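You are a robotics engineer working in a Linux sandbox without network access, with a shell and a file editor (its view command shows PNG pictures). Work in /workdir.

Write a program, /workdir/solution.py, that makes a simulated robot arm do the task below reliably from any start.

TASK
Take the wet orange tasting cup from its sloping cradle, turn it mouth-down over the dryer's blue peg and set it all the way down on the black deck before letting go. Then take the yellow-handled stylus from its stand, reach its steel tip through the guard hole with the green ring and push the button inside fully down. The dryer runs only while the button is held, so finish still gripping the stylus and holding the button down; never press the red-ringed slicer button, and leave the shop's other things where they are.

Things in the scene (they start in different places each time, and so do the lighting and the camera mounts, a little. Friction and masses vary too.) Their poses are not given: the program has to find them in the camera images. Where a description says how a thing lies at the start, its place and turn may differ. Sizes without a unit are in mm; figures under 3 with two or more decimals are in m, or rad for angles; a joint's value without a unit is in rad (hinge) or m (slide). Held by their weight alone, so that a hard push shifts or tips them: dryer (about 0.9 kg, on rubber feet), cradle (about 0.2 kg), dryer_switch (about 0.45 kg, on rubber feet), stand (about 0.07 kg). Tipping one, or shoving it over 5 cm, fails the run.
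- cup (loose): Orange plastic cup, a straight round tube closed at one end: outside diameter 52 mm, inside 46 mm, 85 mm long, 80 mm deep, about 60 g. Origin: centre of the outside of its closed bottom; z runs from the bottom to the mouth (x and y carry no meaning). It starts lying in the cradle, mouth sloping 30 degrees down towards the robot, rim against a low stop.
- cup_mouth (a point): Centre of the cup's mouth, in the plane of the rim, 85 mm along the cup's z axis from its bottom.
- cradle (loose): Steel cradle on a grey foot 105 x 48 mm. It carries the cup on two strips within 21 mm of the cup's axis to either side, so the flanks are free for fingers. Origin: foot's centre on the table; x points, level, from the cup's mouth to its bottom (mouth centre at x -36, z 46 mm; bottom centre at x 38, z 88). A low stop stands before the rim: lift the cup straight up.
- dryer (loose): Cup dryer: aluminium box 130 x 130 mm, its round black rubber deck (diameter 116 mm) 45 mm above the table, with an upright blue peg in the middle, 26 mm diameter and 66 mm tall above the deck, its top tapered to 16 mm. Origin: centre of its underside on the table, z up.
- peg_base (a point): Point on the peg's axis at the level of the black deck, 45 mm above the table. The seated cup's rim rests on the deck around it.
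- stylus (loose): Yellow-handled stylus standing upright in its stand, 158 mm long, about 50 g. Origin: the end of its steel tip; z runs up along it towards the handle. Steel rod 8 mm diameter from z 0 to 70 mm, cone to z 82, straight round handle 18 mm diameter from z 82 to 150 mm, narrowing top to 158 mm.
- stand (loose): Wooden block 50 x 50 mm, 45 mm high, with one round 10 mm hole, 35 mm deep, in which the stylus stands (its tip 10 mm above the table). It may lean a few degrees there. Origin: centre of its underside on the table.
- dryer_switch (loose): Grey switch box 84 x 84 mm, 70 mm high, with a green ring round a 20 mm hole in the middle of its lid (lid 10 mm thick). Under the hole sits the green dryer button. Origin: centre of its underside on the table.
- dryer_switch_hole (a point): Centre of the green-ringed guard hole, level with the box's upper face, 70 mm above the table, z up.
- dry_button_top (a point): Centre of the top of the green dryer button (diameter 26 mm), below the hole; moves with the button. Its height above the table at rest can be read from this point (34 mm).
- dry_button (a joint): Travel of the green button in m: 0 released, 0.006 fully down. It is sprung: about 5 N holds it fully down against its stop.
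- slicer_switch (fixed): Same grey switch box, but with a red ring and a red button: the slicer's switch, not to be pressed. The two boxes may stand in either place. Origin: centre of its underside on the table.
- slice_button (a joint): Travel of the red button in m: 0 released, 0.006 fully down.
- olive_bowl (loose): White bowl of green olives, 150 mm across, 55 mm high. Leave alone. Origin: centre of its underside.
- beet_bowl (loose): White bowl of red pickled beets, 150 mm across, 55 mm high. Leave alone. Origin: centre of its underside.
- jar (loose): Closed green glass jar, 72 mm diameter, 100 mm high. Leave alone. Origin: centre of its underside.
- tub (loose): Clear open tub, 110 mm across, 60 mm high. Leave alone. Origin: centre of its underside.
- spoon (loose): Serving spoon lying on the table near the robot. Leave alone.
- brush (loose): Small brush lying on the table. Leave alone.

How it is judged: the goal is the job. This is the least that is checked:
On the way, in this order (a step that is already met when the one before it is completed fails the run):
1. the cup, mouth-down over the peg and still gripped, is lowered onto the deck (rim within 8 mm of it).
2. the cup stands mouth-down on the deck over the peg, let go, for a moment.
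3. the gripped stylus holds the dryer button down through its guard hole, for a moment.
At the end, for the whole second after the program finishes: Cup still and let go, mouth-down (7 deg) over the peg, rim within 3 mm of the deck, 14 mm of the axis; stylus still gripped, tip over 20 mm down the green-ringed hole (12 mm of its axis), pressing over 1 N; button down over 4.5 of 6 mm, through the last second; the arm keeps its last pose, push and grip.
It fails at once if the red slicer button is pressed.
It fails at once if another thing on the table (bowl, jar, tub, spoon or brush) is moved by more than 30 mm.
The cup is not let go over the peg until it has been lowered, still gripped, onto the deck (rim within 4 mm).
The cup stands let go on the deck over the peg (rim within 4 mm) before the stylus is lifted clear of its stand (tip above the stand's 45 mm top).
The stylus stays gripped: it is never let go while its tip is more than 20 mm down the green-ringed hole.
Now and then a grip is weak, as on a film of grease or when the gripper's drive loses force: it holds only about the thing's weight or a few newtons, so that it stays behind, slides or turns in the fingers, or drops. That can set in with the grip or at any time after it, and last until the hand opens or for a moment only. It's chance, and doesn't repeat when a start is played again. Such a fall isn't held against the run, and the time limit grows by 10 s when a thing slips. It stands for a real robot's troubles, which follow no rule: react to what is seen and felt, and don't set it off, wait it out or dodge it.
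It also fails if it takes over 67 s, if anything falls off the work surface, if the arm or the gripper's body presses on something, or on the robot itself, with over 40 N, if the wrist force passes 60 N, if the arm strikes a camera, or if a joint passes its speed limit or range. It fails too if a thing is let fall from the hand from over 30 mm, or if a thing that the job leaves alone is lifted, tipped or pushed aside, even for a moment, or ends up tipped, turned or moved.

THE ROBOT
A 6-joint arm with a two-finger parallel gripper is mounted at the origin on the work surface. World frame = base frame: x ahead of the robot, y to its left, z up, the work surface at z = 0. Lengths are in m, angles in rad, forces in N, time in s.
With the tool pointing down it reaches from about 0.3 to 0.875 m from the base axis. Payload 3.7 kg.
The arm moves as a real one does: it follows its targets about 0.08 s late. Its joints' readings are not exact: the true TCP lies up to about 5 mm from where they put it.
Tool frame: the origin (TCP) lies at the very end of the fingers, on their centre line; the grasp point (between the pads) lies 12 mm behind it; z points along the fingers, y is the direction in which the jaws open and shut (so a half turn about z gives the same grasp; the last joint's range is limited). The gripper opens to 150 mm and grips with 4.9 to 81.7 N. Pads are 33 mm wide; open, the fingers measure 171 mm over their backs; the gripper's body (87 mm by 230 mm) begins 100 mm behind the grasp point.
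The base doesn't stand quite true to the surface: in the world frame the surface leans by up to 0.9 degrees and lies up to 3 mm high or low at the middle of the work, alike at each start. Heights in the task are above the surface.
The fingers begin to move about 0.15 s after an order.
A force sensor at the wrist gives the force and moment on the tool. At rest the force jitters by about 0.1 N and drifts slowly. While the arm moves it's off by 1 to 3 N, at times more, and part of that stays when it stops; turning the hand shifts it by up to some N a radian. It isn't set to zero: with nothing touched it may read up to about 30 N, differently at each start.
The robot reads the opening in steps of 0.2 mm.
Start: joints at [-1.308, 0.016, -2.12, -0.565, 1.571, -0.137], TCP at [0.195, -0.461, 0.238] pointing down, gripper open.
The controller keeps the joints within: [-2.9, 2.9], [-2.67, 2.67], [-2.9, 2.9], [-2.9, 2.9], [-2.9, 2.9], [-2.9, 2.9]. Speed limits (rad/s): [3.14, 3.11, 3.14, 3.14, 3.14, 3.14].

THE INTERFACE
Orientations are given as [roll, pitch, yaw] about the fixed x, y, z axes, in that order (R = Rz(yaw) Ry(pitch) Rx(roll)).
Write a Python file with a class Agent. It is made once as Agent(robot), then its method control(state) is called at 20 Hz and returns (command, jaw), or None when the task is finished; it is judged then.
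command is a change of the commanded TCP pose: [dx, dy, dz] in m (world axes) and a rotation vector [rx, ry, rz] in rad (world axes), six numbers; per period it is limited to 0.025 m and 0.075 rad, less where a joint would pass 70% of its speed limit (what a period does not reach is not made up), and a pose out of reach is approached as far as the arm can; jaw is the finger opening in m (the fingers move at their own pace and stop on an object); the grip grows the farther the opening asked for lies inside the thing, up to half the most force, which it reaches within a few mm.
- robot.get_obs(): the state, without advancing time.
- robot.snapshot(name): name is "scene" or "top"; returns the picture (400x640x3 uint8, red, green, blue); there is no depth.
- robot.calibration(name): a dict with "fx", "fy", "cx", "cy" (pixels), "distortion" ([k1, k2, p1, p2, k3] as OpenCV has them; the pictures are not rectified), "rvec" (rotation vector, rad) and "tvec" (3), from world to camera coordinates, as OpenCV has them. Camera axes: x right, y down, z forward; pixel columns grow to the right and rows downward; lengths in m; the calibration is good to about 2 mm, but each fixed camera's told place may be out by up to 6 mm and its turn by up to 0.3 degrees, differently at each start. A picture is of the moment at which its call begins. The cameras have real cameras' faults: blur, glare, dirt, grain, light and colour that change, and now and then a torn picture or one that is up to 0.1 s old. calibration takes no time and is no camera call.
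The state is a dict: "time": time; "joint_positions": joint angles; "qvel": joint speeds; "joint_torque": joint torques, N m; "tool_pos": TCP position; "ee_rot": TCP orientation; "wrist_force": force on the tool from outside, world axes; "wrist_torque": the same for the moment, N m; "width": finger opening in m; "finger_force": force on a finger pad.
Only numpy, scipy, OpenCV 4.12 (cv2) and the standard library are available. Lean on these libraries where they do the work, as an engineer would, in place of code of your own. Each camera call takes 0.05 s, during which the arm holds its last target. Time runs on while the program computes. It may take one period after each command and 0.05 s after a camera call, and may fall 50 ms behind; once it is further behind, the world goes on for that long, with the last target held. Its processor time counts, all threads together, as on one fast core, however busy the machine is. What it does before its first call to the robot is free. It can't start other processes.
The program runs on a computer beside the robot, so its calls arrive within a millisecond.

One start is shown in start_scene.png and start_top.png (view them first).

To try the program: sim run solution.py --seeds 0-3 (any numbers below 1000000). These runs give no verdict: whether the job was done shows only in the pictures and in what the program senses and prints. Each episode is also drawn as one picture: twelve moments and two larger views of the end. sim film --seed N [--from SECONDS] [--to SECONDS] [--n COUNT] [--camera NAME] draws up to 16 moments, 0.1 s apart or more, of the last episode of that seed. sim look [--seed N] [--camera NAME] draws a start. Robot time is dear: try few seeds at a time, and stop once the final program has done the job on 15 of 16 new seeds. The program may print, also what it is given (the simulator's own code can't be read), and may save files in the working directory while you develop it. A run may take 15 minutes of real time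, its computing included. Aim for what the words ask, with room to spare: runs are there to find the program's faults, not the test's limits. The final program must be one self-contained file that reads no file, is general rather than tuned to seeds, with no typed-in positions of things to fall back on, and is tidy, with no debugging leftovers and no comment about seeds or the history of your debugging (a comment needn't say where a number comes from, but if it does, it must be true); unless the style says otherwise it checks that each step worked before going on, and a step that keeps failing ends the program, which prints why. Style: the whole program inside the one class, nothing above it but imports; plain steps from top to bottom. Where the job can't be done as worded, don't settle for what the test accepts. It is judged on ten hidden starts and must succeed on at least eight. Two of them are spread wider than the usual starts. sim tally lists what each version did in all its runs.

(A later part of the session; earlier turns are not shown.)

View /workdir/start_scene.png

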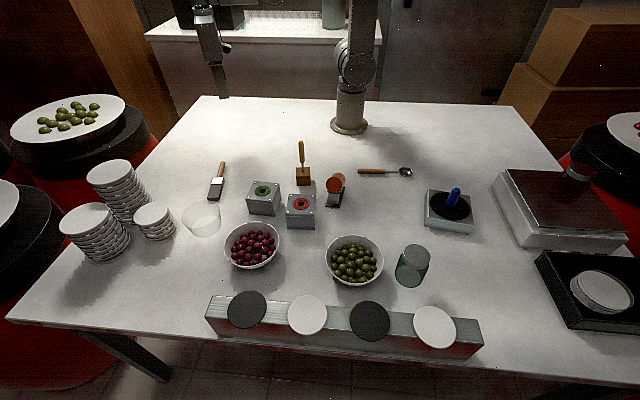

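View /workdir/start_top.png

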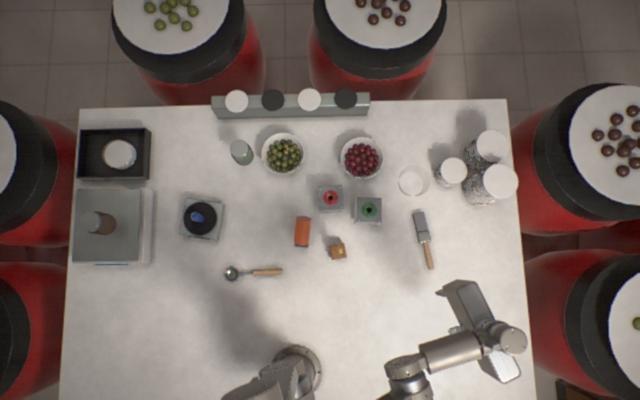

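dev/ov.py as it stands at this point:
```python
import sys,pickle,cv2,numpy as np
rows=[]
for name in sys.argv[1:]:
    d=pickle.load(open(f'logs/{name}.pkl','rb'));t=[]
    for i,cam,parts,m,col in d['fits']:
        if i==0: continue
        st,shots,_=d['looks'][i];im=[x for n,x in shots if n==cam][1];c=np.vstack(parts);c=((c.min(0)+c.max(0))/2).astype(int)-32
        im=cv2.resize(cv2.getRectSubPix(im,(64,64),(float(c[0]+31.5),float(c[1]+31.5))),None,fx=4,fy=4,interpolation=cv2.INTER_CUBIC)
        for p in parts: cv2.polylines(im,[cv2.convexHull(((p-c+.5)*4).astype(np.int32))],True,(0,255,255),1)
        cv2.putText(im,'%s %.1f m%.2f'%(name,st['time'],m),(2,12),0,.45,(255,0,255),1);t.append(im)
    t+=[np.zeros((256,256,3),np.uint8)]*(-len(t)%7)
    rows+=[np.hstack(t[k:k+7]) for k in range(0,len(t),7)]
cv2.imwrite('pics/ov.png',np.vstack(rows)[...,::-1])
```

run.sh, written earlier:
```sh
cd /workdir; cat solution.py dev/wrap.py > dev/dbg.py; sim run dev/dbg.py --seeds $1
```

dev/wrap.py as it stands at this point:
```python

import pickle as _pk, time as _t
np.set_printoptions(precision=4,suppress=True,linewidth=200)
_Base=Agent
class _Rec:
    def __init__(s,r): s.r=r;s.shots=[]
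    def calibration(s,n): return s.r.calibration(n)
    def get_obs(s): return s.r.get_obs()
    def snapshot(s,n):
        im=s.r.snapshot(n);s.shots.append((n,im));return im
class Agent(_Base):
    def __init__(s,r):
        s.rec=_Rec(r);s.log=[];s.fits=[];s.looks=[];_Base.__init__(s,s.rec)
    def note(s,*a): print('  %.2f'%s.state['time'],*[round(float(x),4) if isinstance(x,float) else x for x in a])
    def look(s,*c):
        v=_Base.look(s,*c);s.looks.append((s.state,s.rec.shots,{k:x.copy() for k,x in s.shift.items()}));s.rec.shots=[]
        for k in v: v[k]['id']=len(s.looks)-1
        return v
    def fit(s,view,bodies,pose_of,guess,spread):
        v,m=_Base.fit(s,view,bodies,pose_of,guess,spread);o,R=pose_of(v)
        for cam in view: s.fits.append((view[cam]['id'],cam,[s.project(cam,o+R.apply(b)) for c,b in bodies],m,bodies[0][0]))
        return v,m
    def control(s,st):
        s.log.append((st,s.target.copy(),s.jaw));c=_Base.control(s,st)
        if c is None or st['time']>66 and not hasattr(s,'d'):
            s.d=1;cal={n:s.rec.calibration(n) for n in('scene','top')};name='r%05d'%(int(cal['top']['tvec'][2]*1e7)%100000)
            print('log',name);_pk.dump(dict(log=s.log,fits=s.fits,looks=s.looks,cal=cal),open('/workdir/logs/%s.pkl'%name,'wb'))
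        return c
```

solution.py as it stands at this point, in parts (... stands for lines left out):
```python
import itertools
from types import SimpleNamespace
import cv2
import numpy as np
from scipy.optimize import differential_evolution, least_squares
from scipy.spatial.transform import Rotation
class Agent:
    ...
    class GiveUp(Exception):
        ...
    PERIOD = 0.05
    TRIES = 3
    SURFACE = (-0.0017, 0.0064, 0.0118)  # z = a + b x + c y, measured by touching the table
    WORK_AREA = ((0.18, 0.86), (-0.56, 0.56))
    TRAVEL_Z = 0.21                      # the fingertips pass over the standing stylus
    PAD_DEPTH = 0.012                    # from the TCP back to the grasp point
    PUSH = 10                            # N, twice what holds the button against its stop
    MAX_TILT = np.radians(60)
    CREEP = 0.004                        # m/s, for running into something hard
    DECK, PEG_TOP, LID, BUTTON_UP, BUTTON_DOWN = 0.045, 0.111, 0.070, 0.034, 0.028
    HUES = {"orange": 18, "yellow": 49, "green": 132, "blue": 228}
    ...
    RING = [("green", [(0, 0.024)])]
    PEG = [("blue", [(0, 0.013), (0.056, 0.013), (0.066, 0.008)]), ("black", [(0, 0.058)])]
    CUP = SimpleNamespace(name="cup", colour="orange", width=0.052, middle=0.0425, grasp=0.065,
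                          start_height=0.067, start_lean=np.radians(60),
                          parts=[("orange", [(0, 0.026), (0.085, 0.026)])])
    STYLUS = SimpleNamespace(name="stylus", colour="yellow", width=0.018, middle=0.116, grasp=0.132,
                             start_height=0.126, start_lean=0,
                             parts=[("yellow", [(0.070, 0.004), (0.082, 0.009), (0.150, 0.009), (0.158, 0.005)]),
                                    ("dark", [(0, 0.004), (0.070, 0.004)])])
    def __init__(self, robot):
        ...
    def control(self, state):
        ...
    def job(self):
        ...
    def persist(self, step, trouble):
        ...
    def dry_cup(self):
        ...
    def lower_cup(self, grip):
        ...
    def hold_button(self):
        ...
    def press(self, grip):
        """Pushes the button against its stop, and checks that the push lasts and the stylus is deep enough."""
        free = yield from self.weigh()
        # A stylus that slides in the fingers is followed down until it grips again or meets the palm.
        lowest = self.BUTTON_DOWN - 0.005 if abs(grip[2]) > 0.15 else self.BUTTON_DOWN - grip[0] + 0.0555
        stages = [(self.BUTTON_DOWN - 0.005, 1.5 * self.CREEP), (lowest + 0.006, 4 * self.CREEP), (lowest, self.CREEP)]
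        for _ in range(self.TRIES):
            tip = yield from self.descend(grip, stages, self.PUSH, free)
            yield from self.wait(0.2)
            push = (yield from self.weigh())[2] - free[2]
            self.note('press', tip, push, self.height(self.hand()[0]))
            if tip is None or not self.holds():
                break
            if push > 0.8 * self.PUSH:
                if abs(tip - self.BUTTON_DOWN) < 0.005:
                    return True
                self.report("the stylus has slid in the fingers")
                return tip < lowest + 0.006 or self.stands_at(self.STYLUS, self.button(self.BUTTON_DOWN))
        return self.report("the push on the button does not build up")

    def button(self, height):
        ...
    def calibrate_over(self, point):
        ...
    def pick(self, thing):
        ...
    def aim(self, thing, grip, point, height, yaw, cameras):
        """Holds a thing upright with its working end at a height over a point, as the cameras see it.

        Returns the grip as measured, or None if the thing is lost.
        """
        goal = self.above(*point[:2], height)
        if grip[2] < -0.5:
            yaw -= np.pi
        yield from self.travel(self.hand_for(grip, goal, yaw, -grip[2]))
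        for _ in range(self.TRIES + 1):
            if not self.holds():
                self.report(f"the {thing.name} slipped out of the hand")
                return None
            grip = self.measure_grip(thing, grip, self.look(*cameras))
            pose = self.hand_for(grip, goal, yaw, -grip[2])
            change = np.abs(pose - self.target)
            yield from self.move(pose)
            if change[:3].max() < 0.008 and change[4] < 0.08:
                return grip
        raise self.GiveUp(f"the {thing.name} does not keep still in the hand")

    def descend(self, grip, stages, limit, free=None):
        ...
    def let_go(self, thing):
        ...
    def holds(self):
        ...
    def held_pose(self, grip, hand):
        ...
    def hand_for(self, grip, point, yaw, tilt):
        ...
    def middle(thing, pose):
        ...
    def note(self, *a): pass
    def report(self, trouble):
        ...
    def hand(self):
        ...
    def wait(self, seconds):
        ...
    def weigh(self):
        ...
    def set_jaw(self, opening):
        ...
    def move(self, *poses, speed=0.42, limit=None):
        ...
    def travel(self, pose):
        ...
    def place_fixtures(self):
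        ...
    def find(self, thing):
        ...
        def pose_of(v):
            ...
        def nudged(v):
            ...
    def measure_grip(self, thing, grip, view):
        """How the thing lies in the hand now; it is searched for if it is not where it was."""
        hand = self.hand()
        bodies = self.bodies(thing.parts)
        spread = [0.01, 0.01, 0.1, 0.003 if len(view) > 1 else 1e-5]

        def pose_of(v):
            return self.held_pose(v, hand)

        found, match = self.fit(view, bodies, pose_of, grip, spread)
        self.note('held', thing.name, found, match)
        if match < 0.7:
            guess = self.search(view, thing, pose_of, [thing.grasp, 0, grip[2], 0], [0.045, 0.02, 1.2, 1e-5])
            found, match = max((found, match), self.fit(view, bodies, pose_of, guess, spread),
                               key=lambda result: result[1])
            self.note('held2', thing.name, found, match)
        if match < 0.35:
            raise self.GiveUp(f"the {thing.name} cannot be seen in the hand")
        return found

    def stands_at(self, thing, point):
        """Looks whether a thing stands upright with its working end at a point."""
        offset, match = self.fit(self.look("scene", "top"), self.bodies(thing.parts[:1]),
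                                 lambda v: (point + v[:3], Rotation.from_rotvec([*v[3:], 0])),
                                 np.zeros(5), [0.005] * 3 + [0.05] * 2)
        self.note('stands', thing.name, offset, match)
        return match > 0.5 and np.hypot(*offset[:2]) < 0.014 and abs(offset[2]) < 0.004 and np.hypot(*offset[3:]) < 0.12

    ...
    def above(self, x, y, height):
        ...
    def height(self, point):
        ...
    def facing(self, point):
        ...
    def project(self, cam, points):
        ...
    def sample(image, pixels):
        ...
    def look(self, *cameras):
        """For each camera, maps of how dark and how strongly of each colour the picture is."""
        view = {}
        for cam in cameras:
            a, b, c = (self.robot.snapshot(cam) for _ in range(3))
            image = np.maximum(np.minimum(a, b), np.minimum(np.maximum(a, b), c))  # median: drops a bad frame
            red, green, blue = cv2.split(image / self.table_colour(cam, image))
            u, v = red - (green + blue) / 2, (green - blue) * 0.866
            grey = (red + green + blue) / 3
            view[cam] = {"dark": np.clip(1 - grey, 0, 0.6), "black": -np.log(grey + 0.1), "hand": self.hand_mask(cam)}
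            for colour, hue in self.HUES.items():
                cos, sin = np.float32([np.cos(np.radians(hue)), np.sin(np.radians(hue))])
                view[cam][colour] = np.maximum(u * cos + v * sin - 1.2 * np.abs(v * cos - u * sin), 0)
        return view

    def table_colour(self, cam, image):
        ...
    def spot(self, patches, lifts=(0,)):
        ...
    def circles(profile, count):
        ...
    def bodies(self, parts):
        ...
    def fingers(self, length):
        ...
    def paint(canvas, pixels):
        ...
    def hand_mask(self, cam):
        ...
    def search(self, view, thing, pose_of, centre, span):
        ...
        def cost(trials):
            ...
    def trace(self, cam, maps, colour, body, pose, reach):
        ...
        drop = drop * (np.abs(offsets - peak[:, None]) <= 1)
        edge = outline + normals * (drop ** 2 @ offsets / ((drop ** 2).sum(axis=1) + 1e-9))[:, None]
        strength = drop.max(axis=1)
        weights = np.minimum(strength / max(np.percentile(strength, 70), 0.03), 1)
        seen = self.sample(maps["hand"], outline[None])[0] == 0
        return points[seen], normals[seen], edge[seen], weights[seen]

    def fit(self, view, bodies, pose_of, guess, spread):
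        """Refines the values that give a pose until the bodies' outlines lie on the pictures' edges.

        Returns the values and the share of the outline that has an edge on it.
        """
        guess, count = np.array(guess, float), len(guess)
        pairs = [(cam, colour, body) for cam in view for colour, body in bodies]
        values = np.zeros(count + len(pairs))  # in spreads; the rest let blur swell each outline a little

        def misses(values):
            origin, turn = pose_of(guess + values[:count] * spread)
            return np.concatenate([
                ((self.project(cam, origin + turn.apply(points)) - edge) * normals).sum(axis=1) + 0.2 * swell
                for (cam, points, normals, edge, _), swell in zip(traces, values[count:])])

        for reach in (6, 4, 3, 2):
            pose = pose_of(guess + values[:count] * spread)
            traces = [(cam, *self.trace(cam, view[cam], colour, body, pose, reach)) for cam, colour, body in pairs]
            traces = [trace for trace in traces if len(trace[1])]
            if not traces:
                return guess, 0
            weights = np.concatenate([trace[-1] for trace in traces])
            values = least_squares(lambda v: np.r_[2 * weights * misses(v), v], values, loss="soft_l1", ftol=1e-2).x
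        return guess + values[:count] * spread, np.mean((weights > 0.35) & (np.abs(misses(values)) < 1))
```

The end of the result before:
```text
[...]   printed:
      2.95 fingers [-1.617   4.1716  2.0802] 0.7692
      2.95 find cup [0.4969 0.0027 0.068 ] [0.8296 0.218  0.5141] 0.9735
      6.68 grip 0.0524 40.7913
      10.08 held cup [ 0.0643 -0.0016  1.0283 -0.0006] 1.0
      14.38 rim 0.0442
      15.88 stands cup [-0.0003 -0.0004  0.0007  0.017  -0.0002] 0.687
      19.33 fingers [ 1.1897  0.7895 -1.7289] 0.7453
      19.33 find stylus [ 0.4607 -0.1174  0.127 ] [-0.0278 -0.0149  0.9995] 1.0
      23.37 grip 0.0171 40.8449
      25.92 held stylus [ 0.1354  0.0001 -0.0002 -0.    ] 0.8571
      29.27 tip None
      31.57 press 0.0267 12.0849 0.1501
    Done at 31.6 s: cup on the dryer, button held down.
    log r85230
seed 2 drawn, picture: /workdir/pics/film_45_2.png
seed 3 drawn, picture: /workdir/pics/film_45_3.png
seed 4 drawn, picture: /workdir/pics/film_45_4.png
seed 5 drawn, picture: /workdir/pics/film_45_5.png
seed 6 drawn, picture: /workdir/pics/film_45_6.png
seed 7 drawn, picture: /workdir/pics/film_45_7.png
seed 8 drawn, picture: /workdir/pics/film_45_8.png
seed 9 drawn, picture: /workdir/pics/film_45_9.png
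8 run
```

```bash
cd /workdir; python3 dev/ov.py r51724 r85230 r86655 r88057
```

View /workdir/pics/ov.png

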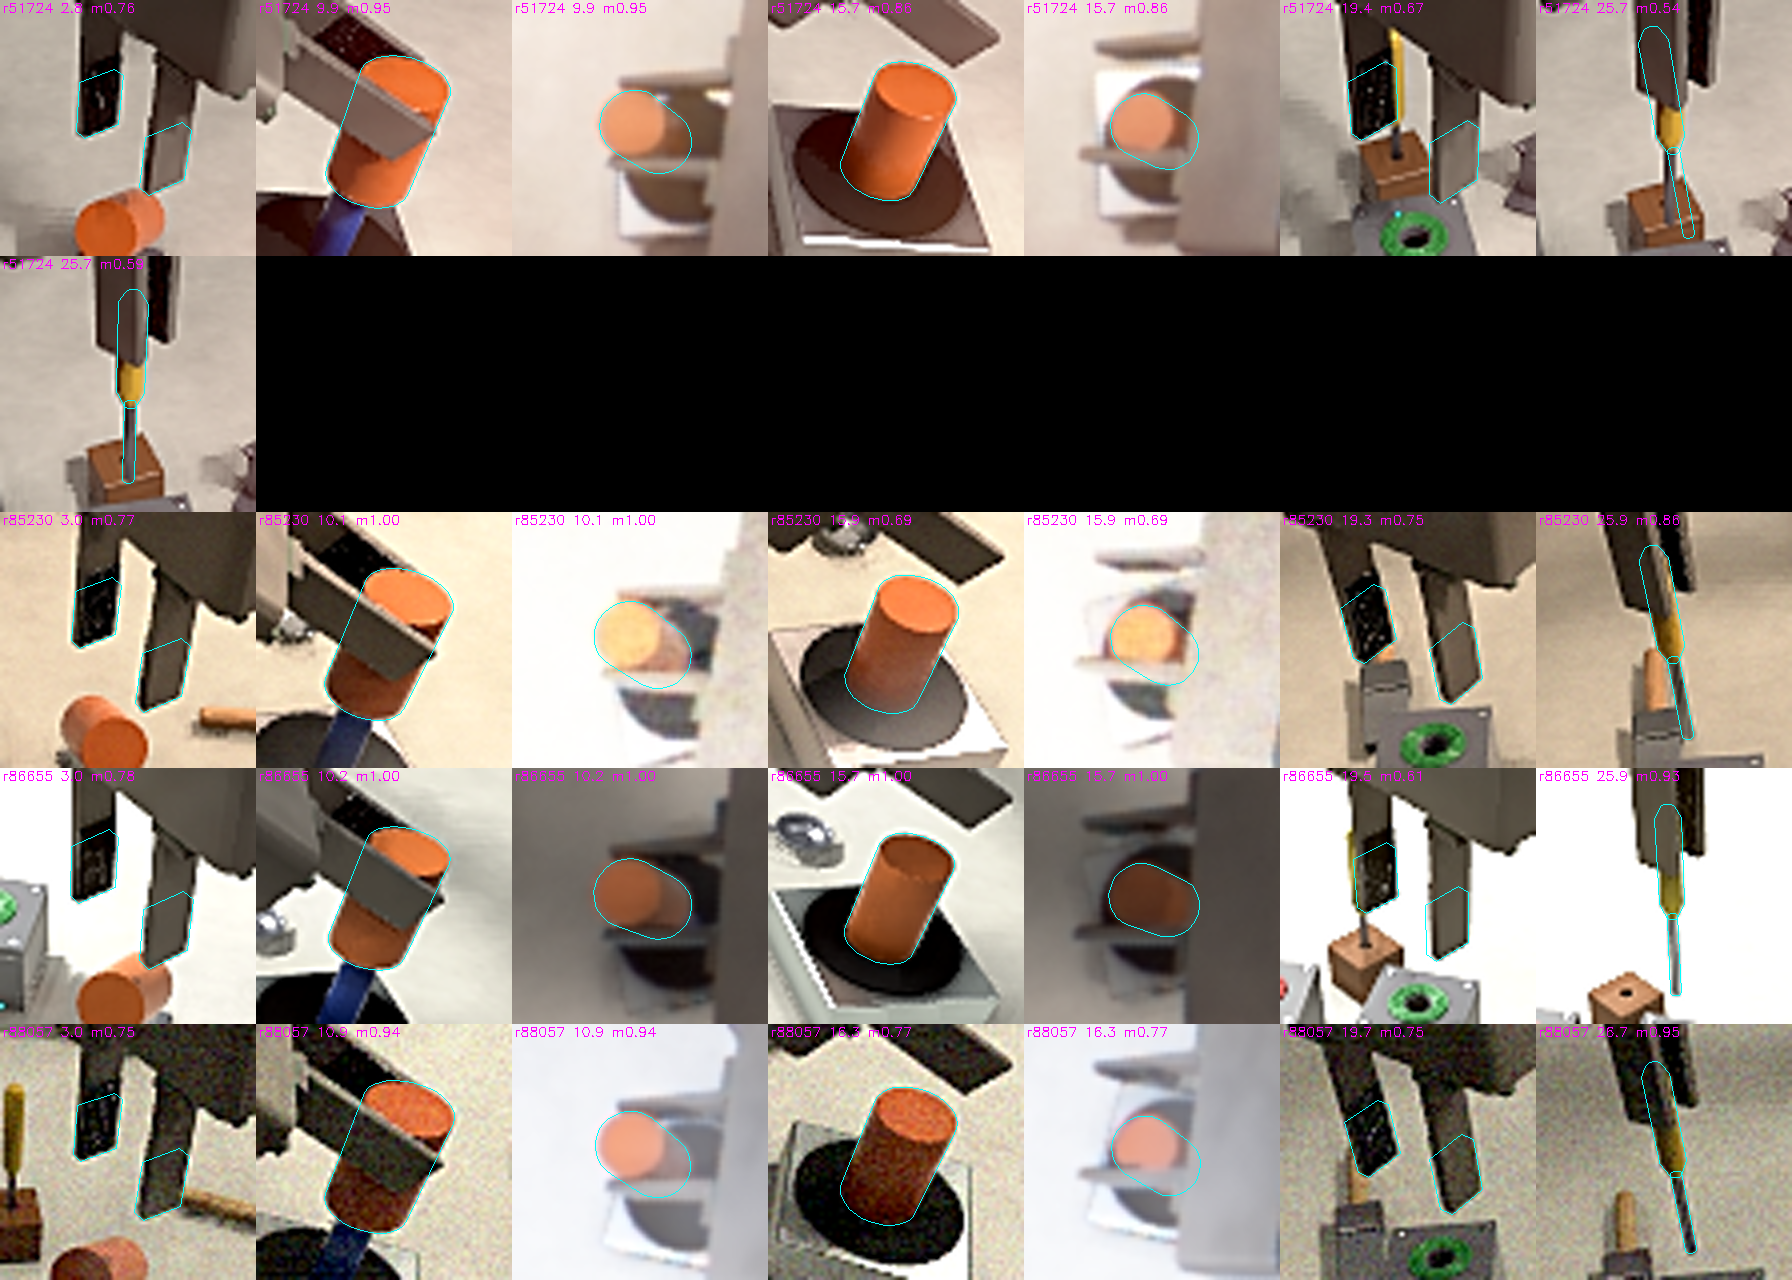

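```bash
cd /workdir; python3 - <<'E'
exec(open('dev/ed.py').read())
between("            red, green, blue = cv2.split","            for colour, hue in",'''            image = image / self.table_colour(cam, image)
            red, green, blue = cv2.split(image)
            grey = (red + green + blue) / 3
            dark = np.clip(1 - grey, 0, 0.6)
            if self.first_view:  # steel parts count only where the picture has changed, which leaves out clutter
                dark = np.minimum(dark, 0.7 * sum(cv2.split(cv2.absdiff(image, self.first_view[cam]["image"]))))
            view[cam] = {"image": image, "dark": dark, "black": -np.log(grey + 0.1), "hand": self.hand_mask(cam)}
            u, v = red - (green + blue) / 2, (green - blue) * 0.866
''')
between("        found, match = self.fit(view, bodies, pose_of, grip","    def stands_at",'''        found, match = self.fit(view, bodies, pose_of, grip, spread, reaches=(3, 2, 2))
        self.note('held', thing.name, found, match)
        if match < 0.75:
            guess = self.search(view, thing, pose_of, [thing.grasp, 0, grip[2], 0], [0.045, 0.02, 1.2, 1e-5])
            other, other_match = self.fit(view, bodies, pose_of, guess, spread, reaches=(3, 2, 2))
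            self.note('held2', thing.name, other, other_match)
            if other_match > match + 0.1:
                found, match = other, other_match
        return found if match > 0.4 else None

''')
rep("guess, spread):\n        \"\"\"Refines","guess, spread, reaches=(6, 4, 3, 2)):\n        \"\"\"Refines")
rep("for reach in (6, 4, 3, 2)","for reach in reaches")
rep('''            grip = self.measure_grip(thing, grip, self.look(*cameras))
''','''            seen = self.measure_grip(thing, grip, self.look(*cameras))
            if seen is None:
                self.report(f"the {thing.name} is hard to see in the hand")
                continue
            grip = seen
''')
rep("does not keep still in the hand","cannot be seen at rest in the hand")
rep("abs(offset[2]) < 0.004 and","offset[2] < 0.004 and")
rep("        lowest = self.BUTTON_DOWN - 0.005 if abs(grip[2]) > 0.15 else self.BUTTON_DOWN - grip[0] + 0.0555\n","        room = self.height(self.target) - self.LID - 0.0015 - 0.0165 * abs(np.sin(self.target[4]))  # under the fingers\n        lowest = self.height(self.held_pose(grip, self.sent)[0]) - room\n")
save()
w=open('dev/wrap.py').read()
w=w.replace("guess,spread):","guess,spread,**k):").replace("guess,spread);","guess,spread,**k);")
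w=w.replace("def note(s,*a): print(","def note(s,*a):\n        s.ev.setdefault((a[0],sum(k[0]==a[0] for k in s.ev)),s.state['time'])\n        if a[0] not in('blue peg','green ring'): print(").replace("s.rec=_Rec(r);","s.rec=_Rec(r);s.ev={};")
w=w.replace("        if c is None or st","""        for key,t0,t1,jaw in FAULT:
            if c is not None and key in s.ev and t0<st['time']-s.ev[key]<t1: c=(c[0],jaw)
        if c is None or st""")
open('dev/wrap.py','w').write(w)
open('dev/run.sh','w').write('cd /workdir; (cat solution.py; echo "FAULT=[$2]"; cat dev/wrap.py; echo "$3") > dev/dbg.py; sim run dev/dbg.py --seeds $1\n')
E
cat > dev/replay.py <<'E'
import sys;sys.path.insert(0,'.')
import pickle,glob,time
from solution import *
np.set_printoptions(precision=4,suppress=True,linewidth=200)
class Fake:
    def __init__(s,d): s.d=d
    def calibration(s,n): return s.d['cal'][n]
    def get_obs(s): return s.d['log'][0][0]
    def snapshot(s,n): return s.q.pop(0)[1]
def load(f):
    d=pickle.load(open(f,'rb'));r=Fake(d);a=Agent(r)
    def look(i):
        st,shots,sh=d['looks'][i];a.state=st;a.shift={k:v.copy() for k,v in sh.items()};r.q=list(shots);return a.look(*dict(shots))
    a.view=a.first_view=look(0)
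    return d,a,look
if __name__=='__main__':
  for f in sorted(glob.glob('logs/*.pkl')):
    d,a,look=load(f);a.note=lambda *x:print('   ',*x);print(f)
    for i,(st,shots,sh) in enumerate(d['looks']):
        if len(shots)==3 and st['width']>.06:
            view=look(i);view['scene']['hand'][:]=0;o,R=a.hand();ax=np.linalg.svd([o-a.eye['scene']])[2][1:]
            v,m=a.fit(view,[('dark',x) for x in a.fingers(.045)],lambda v:(o+v@ax,R),[0,0],.006);print('    fingers',(v@ax*1000).round(1),round(m,2))
        elif len(shots)==3: a.measure_grip(a.STYLUS,np.array([.132,0,0,0]),look(i))
E
python3 dev/replay.py
```

```text
logs/r21402.pkl
    fingers [-2.3  1.8  2.8] 0.76
    fingers [ 1.3 -1.8 -0.7] 0.78
    held stylus [ 0.1343 -0.0007 -0.0055 -0.    ] 0.9594594594594594
logs/r21508.pkl
    fingers [-0.6  0.5  0.8] 0.77
    fingers [ 1.9 -1.7 -1.3] 0.77
    held stylus [0.1321 0.0021 0.0011 0.    ] 0.9466666666666667
logs/r51724.pkl
    fingers [ 0.8  3.2 -1.2] 0.77
    fingers [-0.1  0.7 -0.1] 0.68
    held stylus [ 0.1384 -0.0022  0.008  -0.    ] 0.8783783783783784
logs/r52437.pkl
    fingers [-3.8  4.   4.2] 0.77
    fingers [ 0.7 -0.5 -0.6] 0.76
    held stylus [ 0.1345 -0.0007 -0.0112  0.    ] 0.96
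logs/r70642.pkl
    fingers [-1.1  5.3  1.8] 0.74
    fingers [ 0.3  0.4 -0.5] 0.74
    held stylus [ 0.137  -0.0035 -0.0108  0.    ] 0.9473684210526315
logs/r83346.pkl
    fingers [-1.6  4.9  2.1] 0.72
    fingers [ 1.1  1.  -1.7] 0.77
    held stylus [ 0.1358 -0.0006 -0.0107  0.    ] 0.9375
logs/r85230.pkl
    fingers [-1.6  4.2  2.1] 0.77
    fingers [ 1.2  0.8 -1.7] 0.76
    held stylus [ 0.1353  0.0002  0.0019 -0.    ] 0.9605263157894737
logs/r86655.pkl
    fingers [ 3.1  1.6 -3.7] 0.78
    fingers [ 0.5 -0.9 -0.4] 0.71
    held stylus [0.1318 0.0005 0.004  0.    ] 0.9452054794520548
logs/r88057.pkl
    fingers [-0.5  0.4  0.6] 0.76
    fingers [ 1.8 -1.7 -1. ] 0.78
    held stylus [ 0.1355 -0.0002 -0.002  -0.    ] 0.9473684210526315
logs/r99031.pkl
    fingers [ 3.4  3.  -3.4] 0.71
    fingers [ 0.6 -0.6 -0.6] 0.77
    held stylus [ 0.1325 -0.0029 -0.0111 -0.    ] 0.971830985915493
```

```bash
cd /workdir; sh dev/run.sh 10 "(('tip',0),0,99,0.0181)"; sh dev/run.sh 11 "(('grip',0),1.9,2.4,0.06)";  sh dev/run.sh 12 "(('grip',1),1.4,1.9,0.026)"
```

```text
seed 10: ran (66.22 s, 0.57 s of it while the program computed)
  peaks (forces smoothed over 0.04 s; joint_speed as a share of its limit): {'wrist_N': 15.01, 'joint_speed': 0.48}
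  printed:
      3.00 fingers [0.1215 7.343  0.0314] 0.7757
      3.00 find cup [ 0.5653 -0.0049  0.0665] [0.8366 0.1972 0.5111] 1.0
      6.76 grip 0.0522 40.8109
      10.26 held cup [ 0.0617 -0.0028  1.0306 -0.0028] 1.0
      14.21 rim 0.0464
      15.71 stands cup [-0.0008  0.0005  0.0006  0.0203  0.0022] 0.8889
      19.51 fingers [ 0.24   -0.4012 -0.2063] 0.6923
      19.51 find stylus [ 0.4206 -0.1467  0.126 ] [-0.0059 -0.0162  0.9999] 1.0
      23.64 grip 0.0171 40.8364
      25.89 held stylus [ 0.135  -0.0021  0.0033 -0.    ] 0.9733
      29.19 tip None
      37.69 press None 0.6972 0.072
    37.7 s: the push on the button does not build up
      38.84 held stylus [ 0.1323 -0.014  -0.1778 -0.    ] 0.3671
      38.84 held2 stylus [ 0.0879 -0.0014 -0.0024 -0.    ] 1.0
      39.59 held stylus [ 0.0916 -0.0019 -0.0139 -0.    ] 0.973
      42.89 tip None
      48.64 press None 0.05 0.0723
    48.6 s: the push on the button does not build up
      49.69 held stylus [ 0.0838 -0.0006 -0.1161 -0.    ] 0.3514
      49.69 held2 stylus [ 0.0805 -0.0161  0.3612  0.    ] 0.6087
      50.69 held stylus [ 0.0732 -0.0064  0.3354  0.    ] 0.4828
      50.69 held2 stylus [ 0.1794 -0.0173  0.3503 -0.    ] 0.4598
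      51.29 held stylus [0.0679 0.0013 0.3037 0.    ] 0.6757
      51.29 held2 stylus [ 0.171  -0.0244  0.1393 -0.    ] 0.4
      54.64 tip None
      57.99 press None 0.0545 0.0768
    58.0 s: the push on the button does not build up
      58.94 held stylus [ 0.0604 -0.0003  0.2815  0.    ] 0.68
      58.94 held2 stylus [ 0.1741 -0.0037  0.4422 -0.    ] 0.5325
      62.36 tip None
      64.86 press 0.0248 12.7511 0.0735
    Done at 64.9 s: cup on the dryer, button held down.
    log r50773
seed 10 drawn, picture: /workdir/pics/film_46_10.png
1 run
seed 11: stopped at 37.43 s: the force at the wrist passed 60 N (37.43 s, 0.54 s of it while the program computed)
  peaks (forces smoothed over 0.04 s; joint_speed as a share of its limit): {'wrist_N': 70.98, 'joint_speed': 0.47}
  printed:
      2.85 fingers [-0.5248 -2.2726  0.6405] 0.78
      2.85 find cup [ 0.4845 -0.0086  0.0694] [ 0.7894 -0.3497  0.5046] 0.9935
      6.03 grip 0.0522 40.8383
    10.1 s: the cup slipped out of the hand
      13.68 resync [ 0.002  -0.0031  0.0055] 0.0053
      14.12 find cup [0.5825 0.1172 0.0316] [0.7614 0.6403 0.1009] 1.0
      19.73 grip 0.0524 40.7188
      23.33 held cup [ 0.0643  0.0012  1.1044 -0.0019] 1.0
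      27.33 rim 0.046
      28.83 stands cup [ 0.0025 -0.0027  0.0017 -0.0096 -0.0283] 0.9048
      32.58 fingers [ 0.4075 -0.4848 -0.3206] 0.6408
      32.58 find stylus [0.3381 0.148  0.1382] [ 0.0655 -0.0636  0.9958] 0.4211
      32.58 find stylus [0.326  0.1381 0.0145] [0.1944 0.9808 0.0131] 0.9107
    37.4 s: the hand met something on its way down to the stylus
seed 11 drawn, picture: /workdir/pics/film_47_11.png
1 run
seed 12: ran (43.79 s, 0.39 s of it while the program computed)
  peaks (forces smoothed over 0.04 s; joint_speed as a share of its limit): {'wrist_N': 11.16, 'joint_speed': 0.48}
  printed:
      3.05 fingers [ 2.7715  3.4524 -3.3991] 0.7778
      3.05 find cup [ 0.5705 -0.0101  0.0677] [ 0.8331 -0.2342  0.5011] 0.9167
      6.29 grip 0.0522 40.8133
      10.29 held cup [ 0.065  -0.0045  1.0332 -0.0009] 1.0
      14.44 rim 0.0452
      15.94 stands cup [-0.0021  0.0007 -0.0026  0.0088 -0.0052] 1.0
      19.54 fingers [ 0.4569 -0.1132 -0.5319] 0.7921
      19.54 find stylus [ 0.4151 -0.1431  0.1262] [-0.0223 -0.0039  0.9997] 0.96
      23.59 grip 0.0177 13.2074
    23.6 s: the grip on the stylus is weak
      24.99 grip 0.0173 40.8487
    27.5 s: the stylus slipped out of the hand
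      30.44 find stylus [ 0.4131 -0.1437  0.1256] [-0.0247  0.0008  0.9997] 1.0
      34.74 grip 0.0173 40.7765
      37.24 held stylus [ 0.133  -0.0012 -0.0226  0.    ] 0.96
      40.49 tip None
      42.49 press 0.0284 11.5208 0.1494
    Done at 42.5 s: cup on the dryer, button held down.
    log r64638
seed 12 drawn, picture: /workdir/pics/film_48_12.png
1 run
```

View /workdir/pics/film_47_11.png

View /workdir/pics/film_46_10.png

```bash
cd /workdir; python3 - <<'E'
import pickle,numpy as np
np.set_printoptions(precision=4,suppress=True,linewidth=200)
d=pickle.load(open('logs/r50773.pkl','rb'))
for st,tg,j in d['log'][::4]:
    if 29<st['time']<39.5: print('%.2f'%st['time'],st['tool_pos'],st['wrist_force'].round(1),round(st['width'],4),round(st['finger_force'],1))
E
python3 dev/ov.py r50773
```

View /workdir/pics/ov.png

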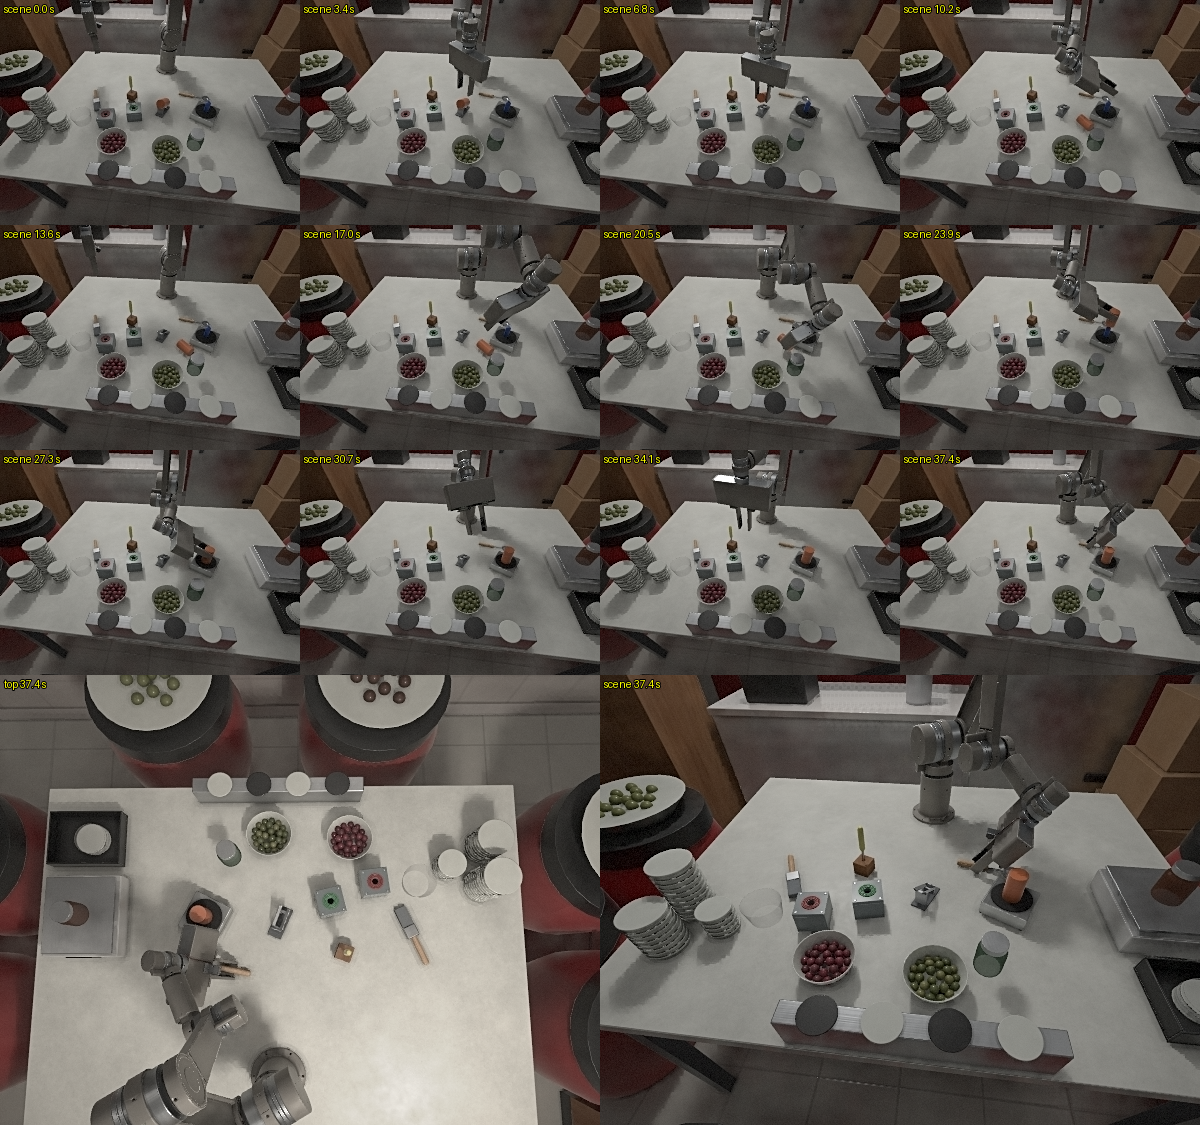

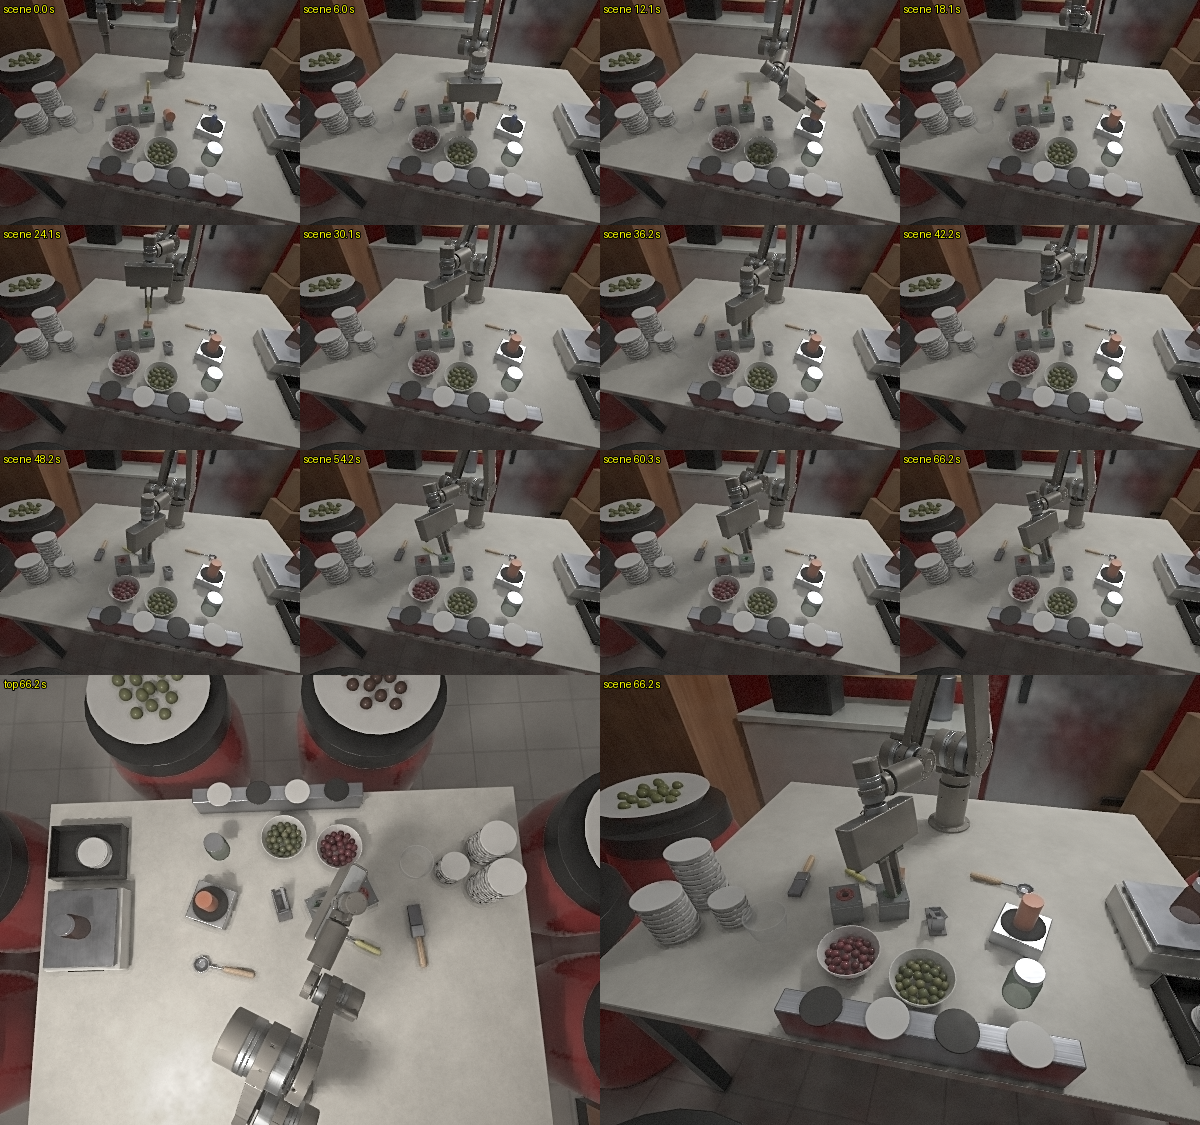

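```text
29.09 [ 0.5452 -0.1316  0.16  ] [ 3.8 10.4  5.9] 0.0171 40.8
29.29 [ 0.5457 -0.1318  0.16  ] [ 3.9 10.9  6.7] 0.0171 40.8
29.49 [ 0.5457 -0.1318  0.1592] [ 4.1 10.8  6.8] 0.0181 1.1
29.69 [ 0.5456 -0.1317  0.1577] [ 3.6 10.6  6.4] 0.0181 0.4
29.89 [ 0.5456 -0.1317  0.1565] [ 3.7 10.8  6.5] 0.0181 0.4
30.09 [ 0.5458 -0.1318  0.1556] [ 3.5 10.7  7.5] 0.0181 0.3
30.29 [ 0.5456 -0.1318  0.1543] [ 4.  10.4  7.7] 0.0181 0.4
30.49 [ 0.5456 -0.1318  0.153 ] [ 3.8 10.7  7.9] 0.0181 0.4
30.69 [ 0.5456 -0.1318  0.1518] [ 3.5 11.   7.8] 0.0181 0.4
30.89 [ 0.5456 -0.1317  0.1505] [ 3.8 10.8  8. ] 0.0181 0.4
31.09 [ 0.5456 -0.1318  0.1493] [ 3.6 10.9  8. ] 0.0181 0.4
31.29 [ 0.5456 -0.1318  0.1481] [ 3.8 10.7  7.8] 0.0181 0.4
31.49 [ 0.5455 -0.1317  0.147 ] [ 3.8 10.8  7.7] 0.0181 0.4
31.69 [ 0.5456 -0.1318  0.1448] [ 4.  10.9  7.8] 0.0181 0.4
31.89 [ 0.5455 -0.1317  0.1414] [ 4.  10.8  7.8] 0.0181 0.4
32.09 [ 0.5455 -0.1317  0.1382] [ 3.7 10.5  8. ] 0.0181 0.4
32.29 [ 0.5455 -0.1317  0.135 ] [ 3.8 10.7  8. ] 0.0181 0.4
32.49 [ 0.5456 -0.1317  0.1319] [ 3.6 10.9  8. ] 0.0181 0.4
32.69 [ 0.5456 -0.1318  0.1287] [ 3.9 11.1  7.9] 0.0181 0.4
32.89 [ 0.5456 -0.1318  0.1255] [ 4.1 10.7  8.1] 0.0181 0.4
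33.09 [ 0.5455 -0.1318  0.1223] [ 3.7 10.7  7.7] 0.0181 0.4
33.29 [ 0.5455 -0.1318  0.1191] [ 3.7 10.9  7.8] 0.0181 0.4
33.49 [ 0.5455 -0.1318  0.1159] [ 4.  10.8  7.9] 0.0181 0.4
33.69 [ 0.5455 -0.1318  0.1126] [ 4.1 10.8  8. ] 0.0181 0.4
33.89 [ 0.5455 -0.1318  0.1094] [ 3.8 10.8  7.6] 0.0181 0.3
34.09 [ 0.5455 -0.1318  0.1062] [ 3.6 10.5  7.5] 0.0181 0.2
34.29 [ 0.5455 -0.1318  0.103 ] [ 3.4 10.3  7.7] 0.0181 0.1
34.49 [ 0.5455 -0.1318  0.0998] [ 3.9 10.7  7.3] 0.0181 0.1
34.69 [ 0.5455 -0.1318  0.0966] [ 3.8 10.4  6.7] 0.0181 0.0
34.89 [ 0.5455 -0.1318  0.0934] [ 3.4 10.6  7.3] 0.0181 0.0
35.09 [ 0.5455 -0.1318  0.0902] [ 4.1 10.4  7.1] 0.0181 0.0
35.29 [ 0.5455 -0.1318  0.0871] [ 3.8 10.7  6.8] 0.0181 0.0
35.49 [ 0.5455 -0.1318  0.0839] [ 4.  10.6  6.9] 0.0181 0.0
35.69 [ 0.5455 -0.1318  0.0807] [ 3.8 10.7  7.1] 0.0181 0.0
35.89 [ 0.5454 -0.1317  0.0784] [ 3.7 10.6  7.1] 0.0181 0.0
36.09 [ 0.5456 -0.1318  0.0779] [ 3.7 10.5  7.2] 0.0181 0.0
36.29 [ 0.5456 -0.1318  0.077 ] [ 3.3 10.5  7.4] 0.0181 0.0
36.49 [ 0.5455 -0.1318  0.0762] [ 3.6 10.7  7.1] 0.0181 0.0
36.69 [ 0.5455 -0.1318  0.0754] [ 3.7 10.6  7.1] 0.0181 0.0
36.89 [ 0.5455 -0.1318  0.0746] [ 3.7 10.5  7.3] 0.0181 0.0
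37.09 [ 0.5455 -0.1318  0.0738] [ 4.1 10.6  7.2] 0.0181 0.0
37.29 [ 0.5455 -0.1318  0.073 ] [ 3.5 10.7  7.5] 0.0181 0.0
37.49 [ 0.5455 -0.1318  0.0723] [ 3.7 10.7  7.2] 0.0181 0.0
37.69 [ 0.5455 -0.1318  0.0722] [ 3.6 10.7  7.2] 0.0181 0.0
37.89 [ 0.5429 -0.1308  0.08  ] [ 3.4 11.3  5. ] 0.0181 0.2
38.09 [ 0.544  -0.1312  0.1291] [ 3.4 10.6  5.7] 0.0181 0.3
38.29 [ 0.5454 -0.1317  0.1937] [ 3.8 10.7  6.4] 0.0181 0.2
38.49 [ 0.5464 -0.1321  0.2437] [ 3.1 11.   7.6] 0.0181 0.2
38.69 [ 0.5512 -0.1316  0.2551] [ 4.4 10.8  6.2] 0.0181 0.2
39.04 [ 0.552  -0.1305  0.2525] [ 3.6 10.6  6.7] 0.0181 0.2
39.24 [ 0.5534 -0.1311  0.2391] [ 2.7 11.4  6.6] 0.0181 0.2
39.44 [ 0.5509 -0.1306  0.2085] [ 3.7 10.4  5.4] 0.0181 0.2
```

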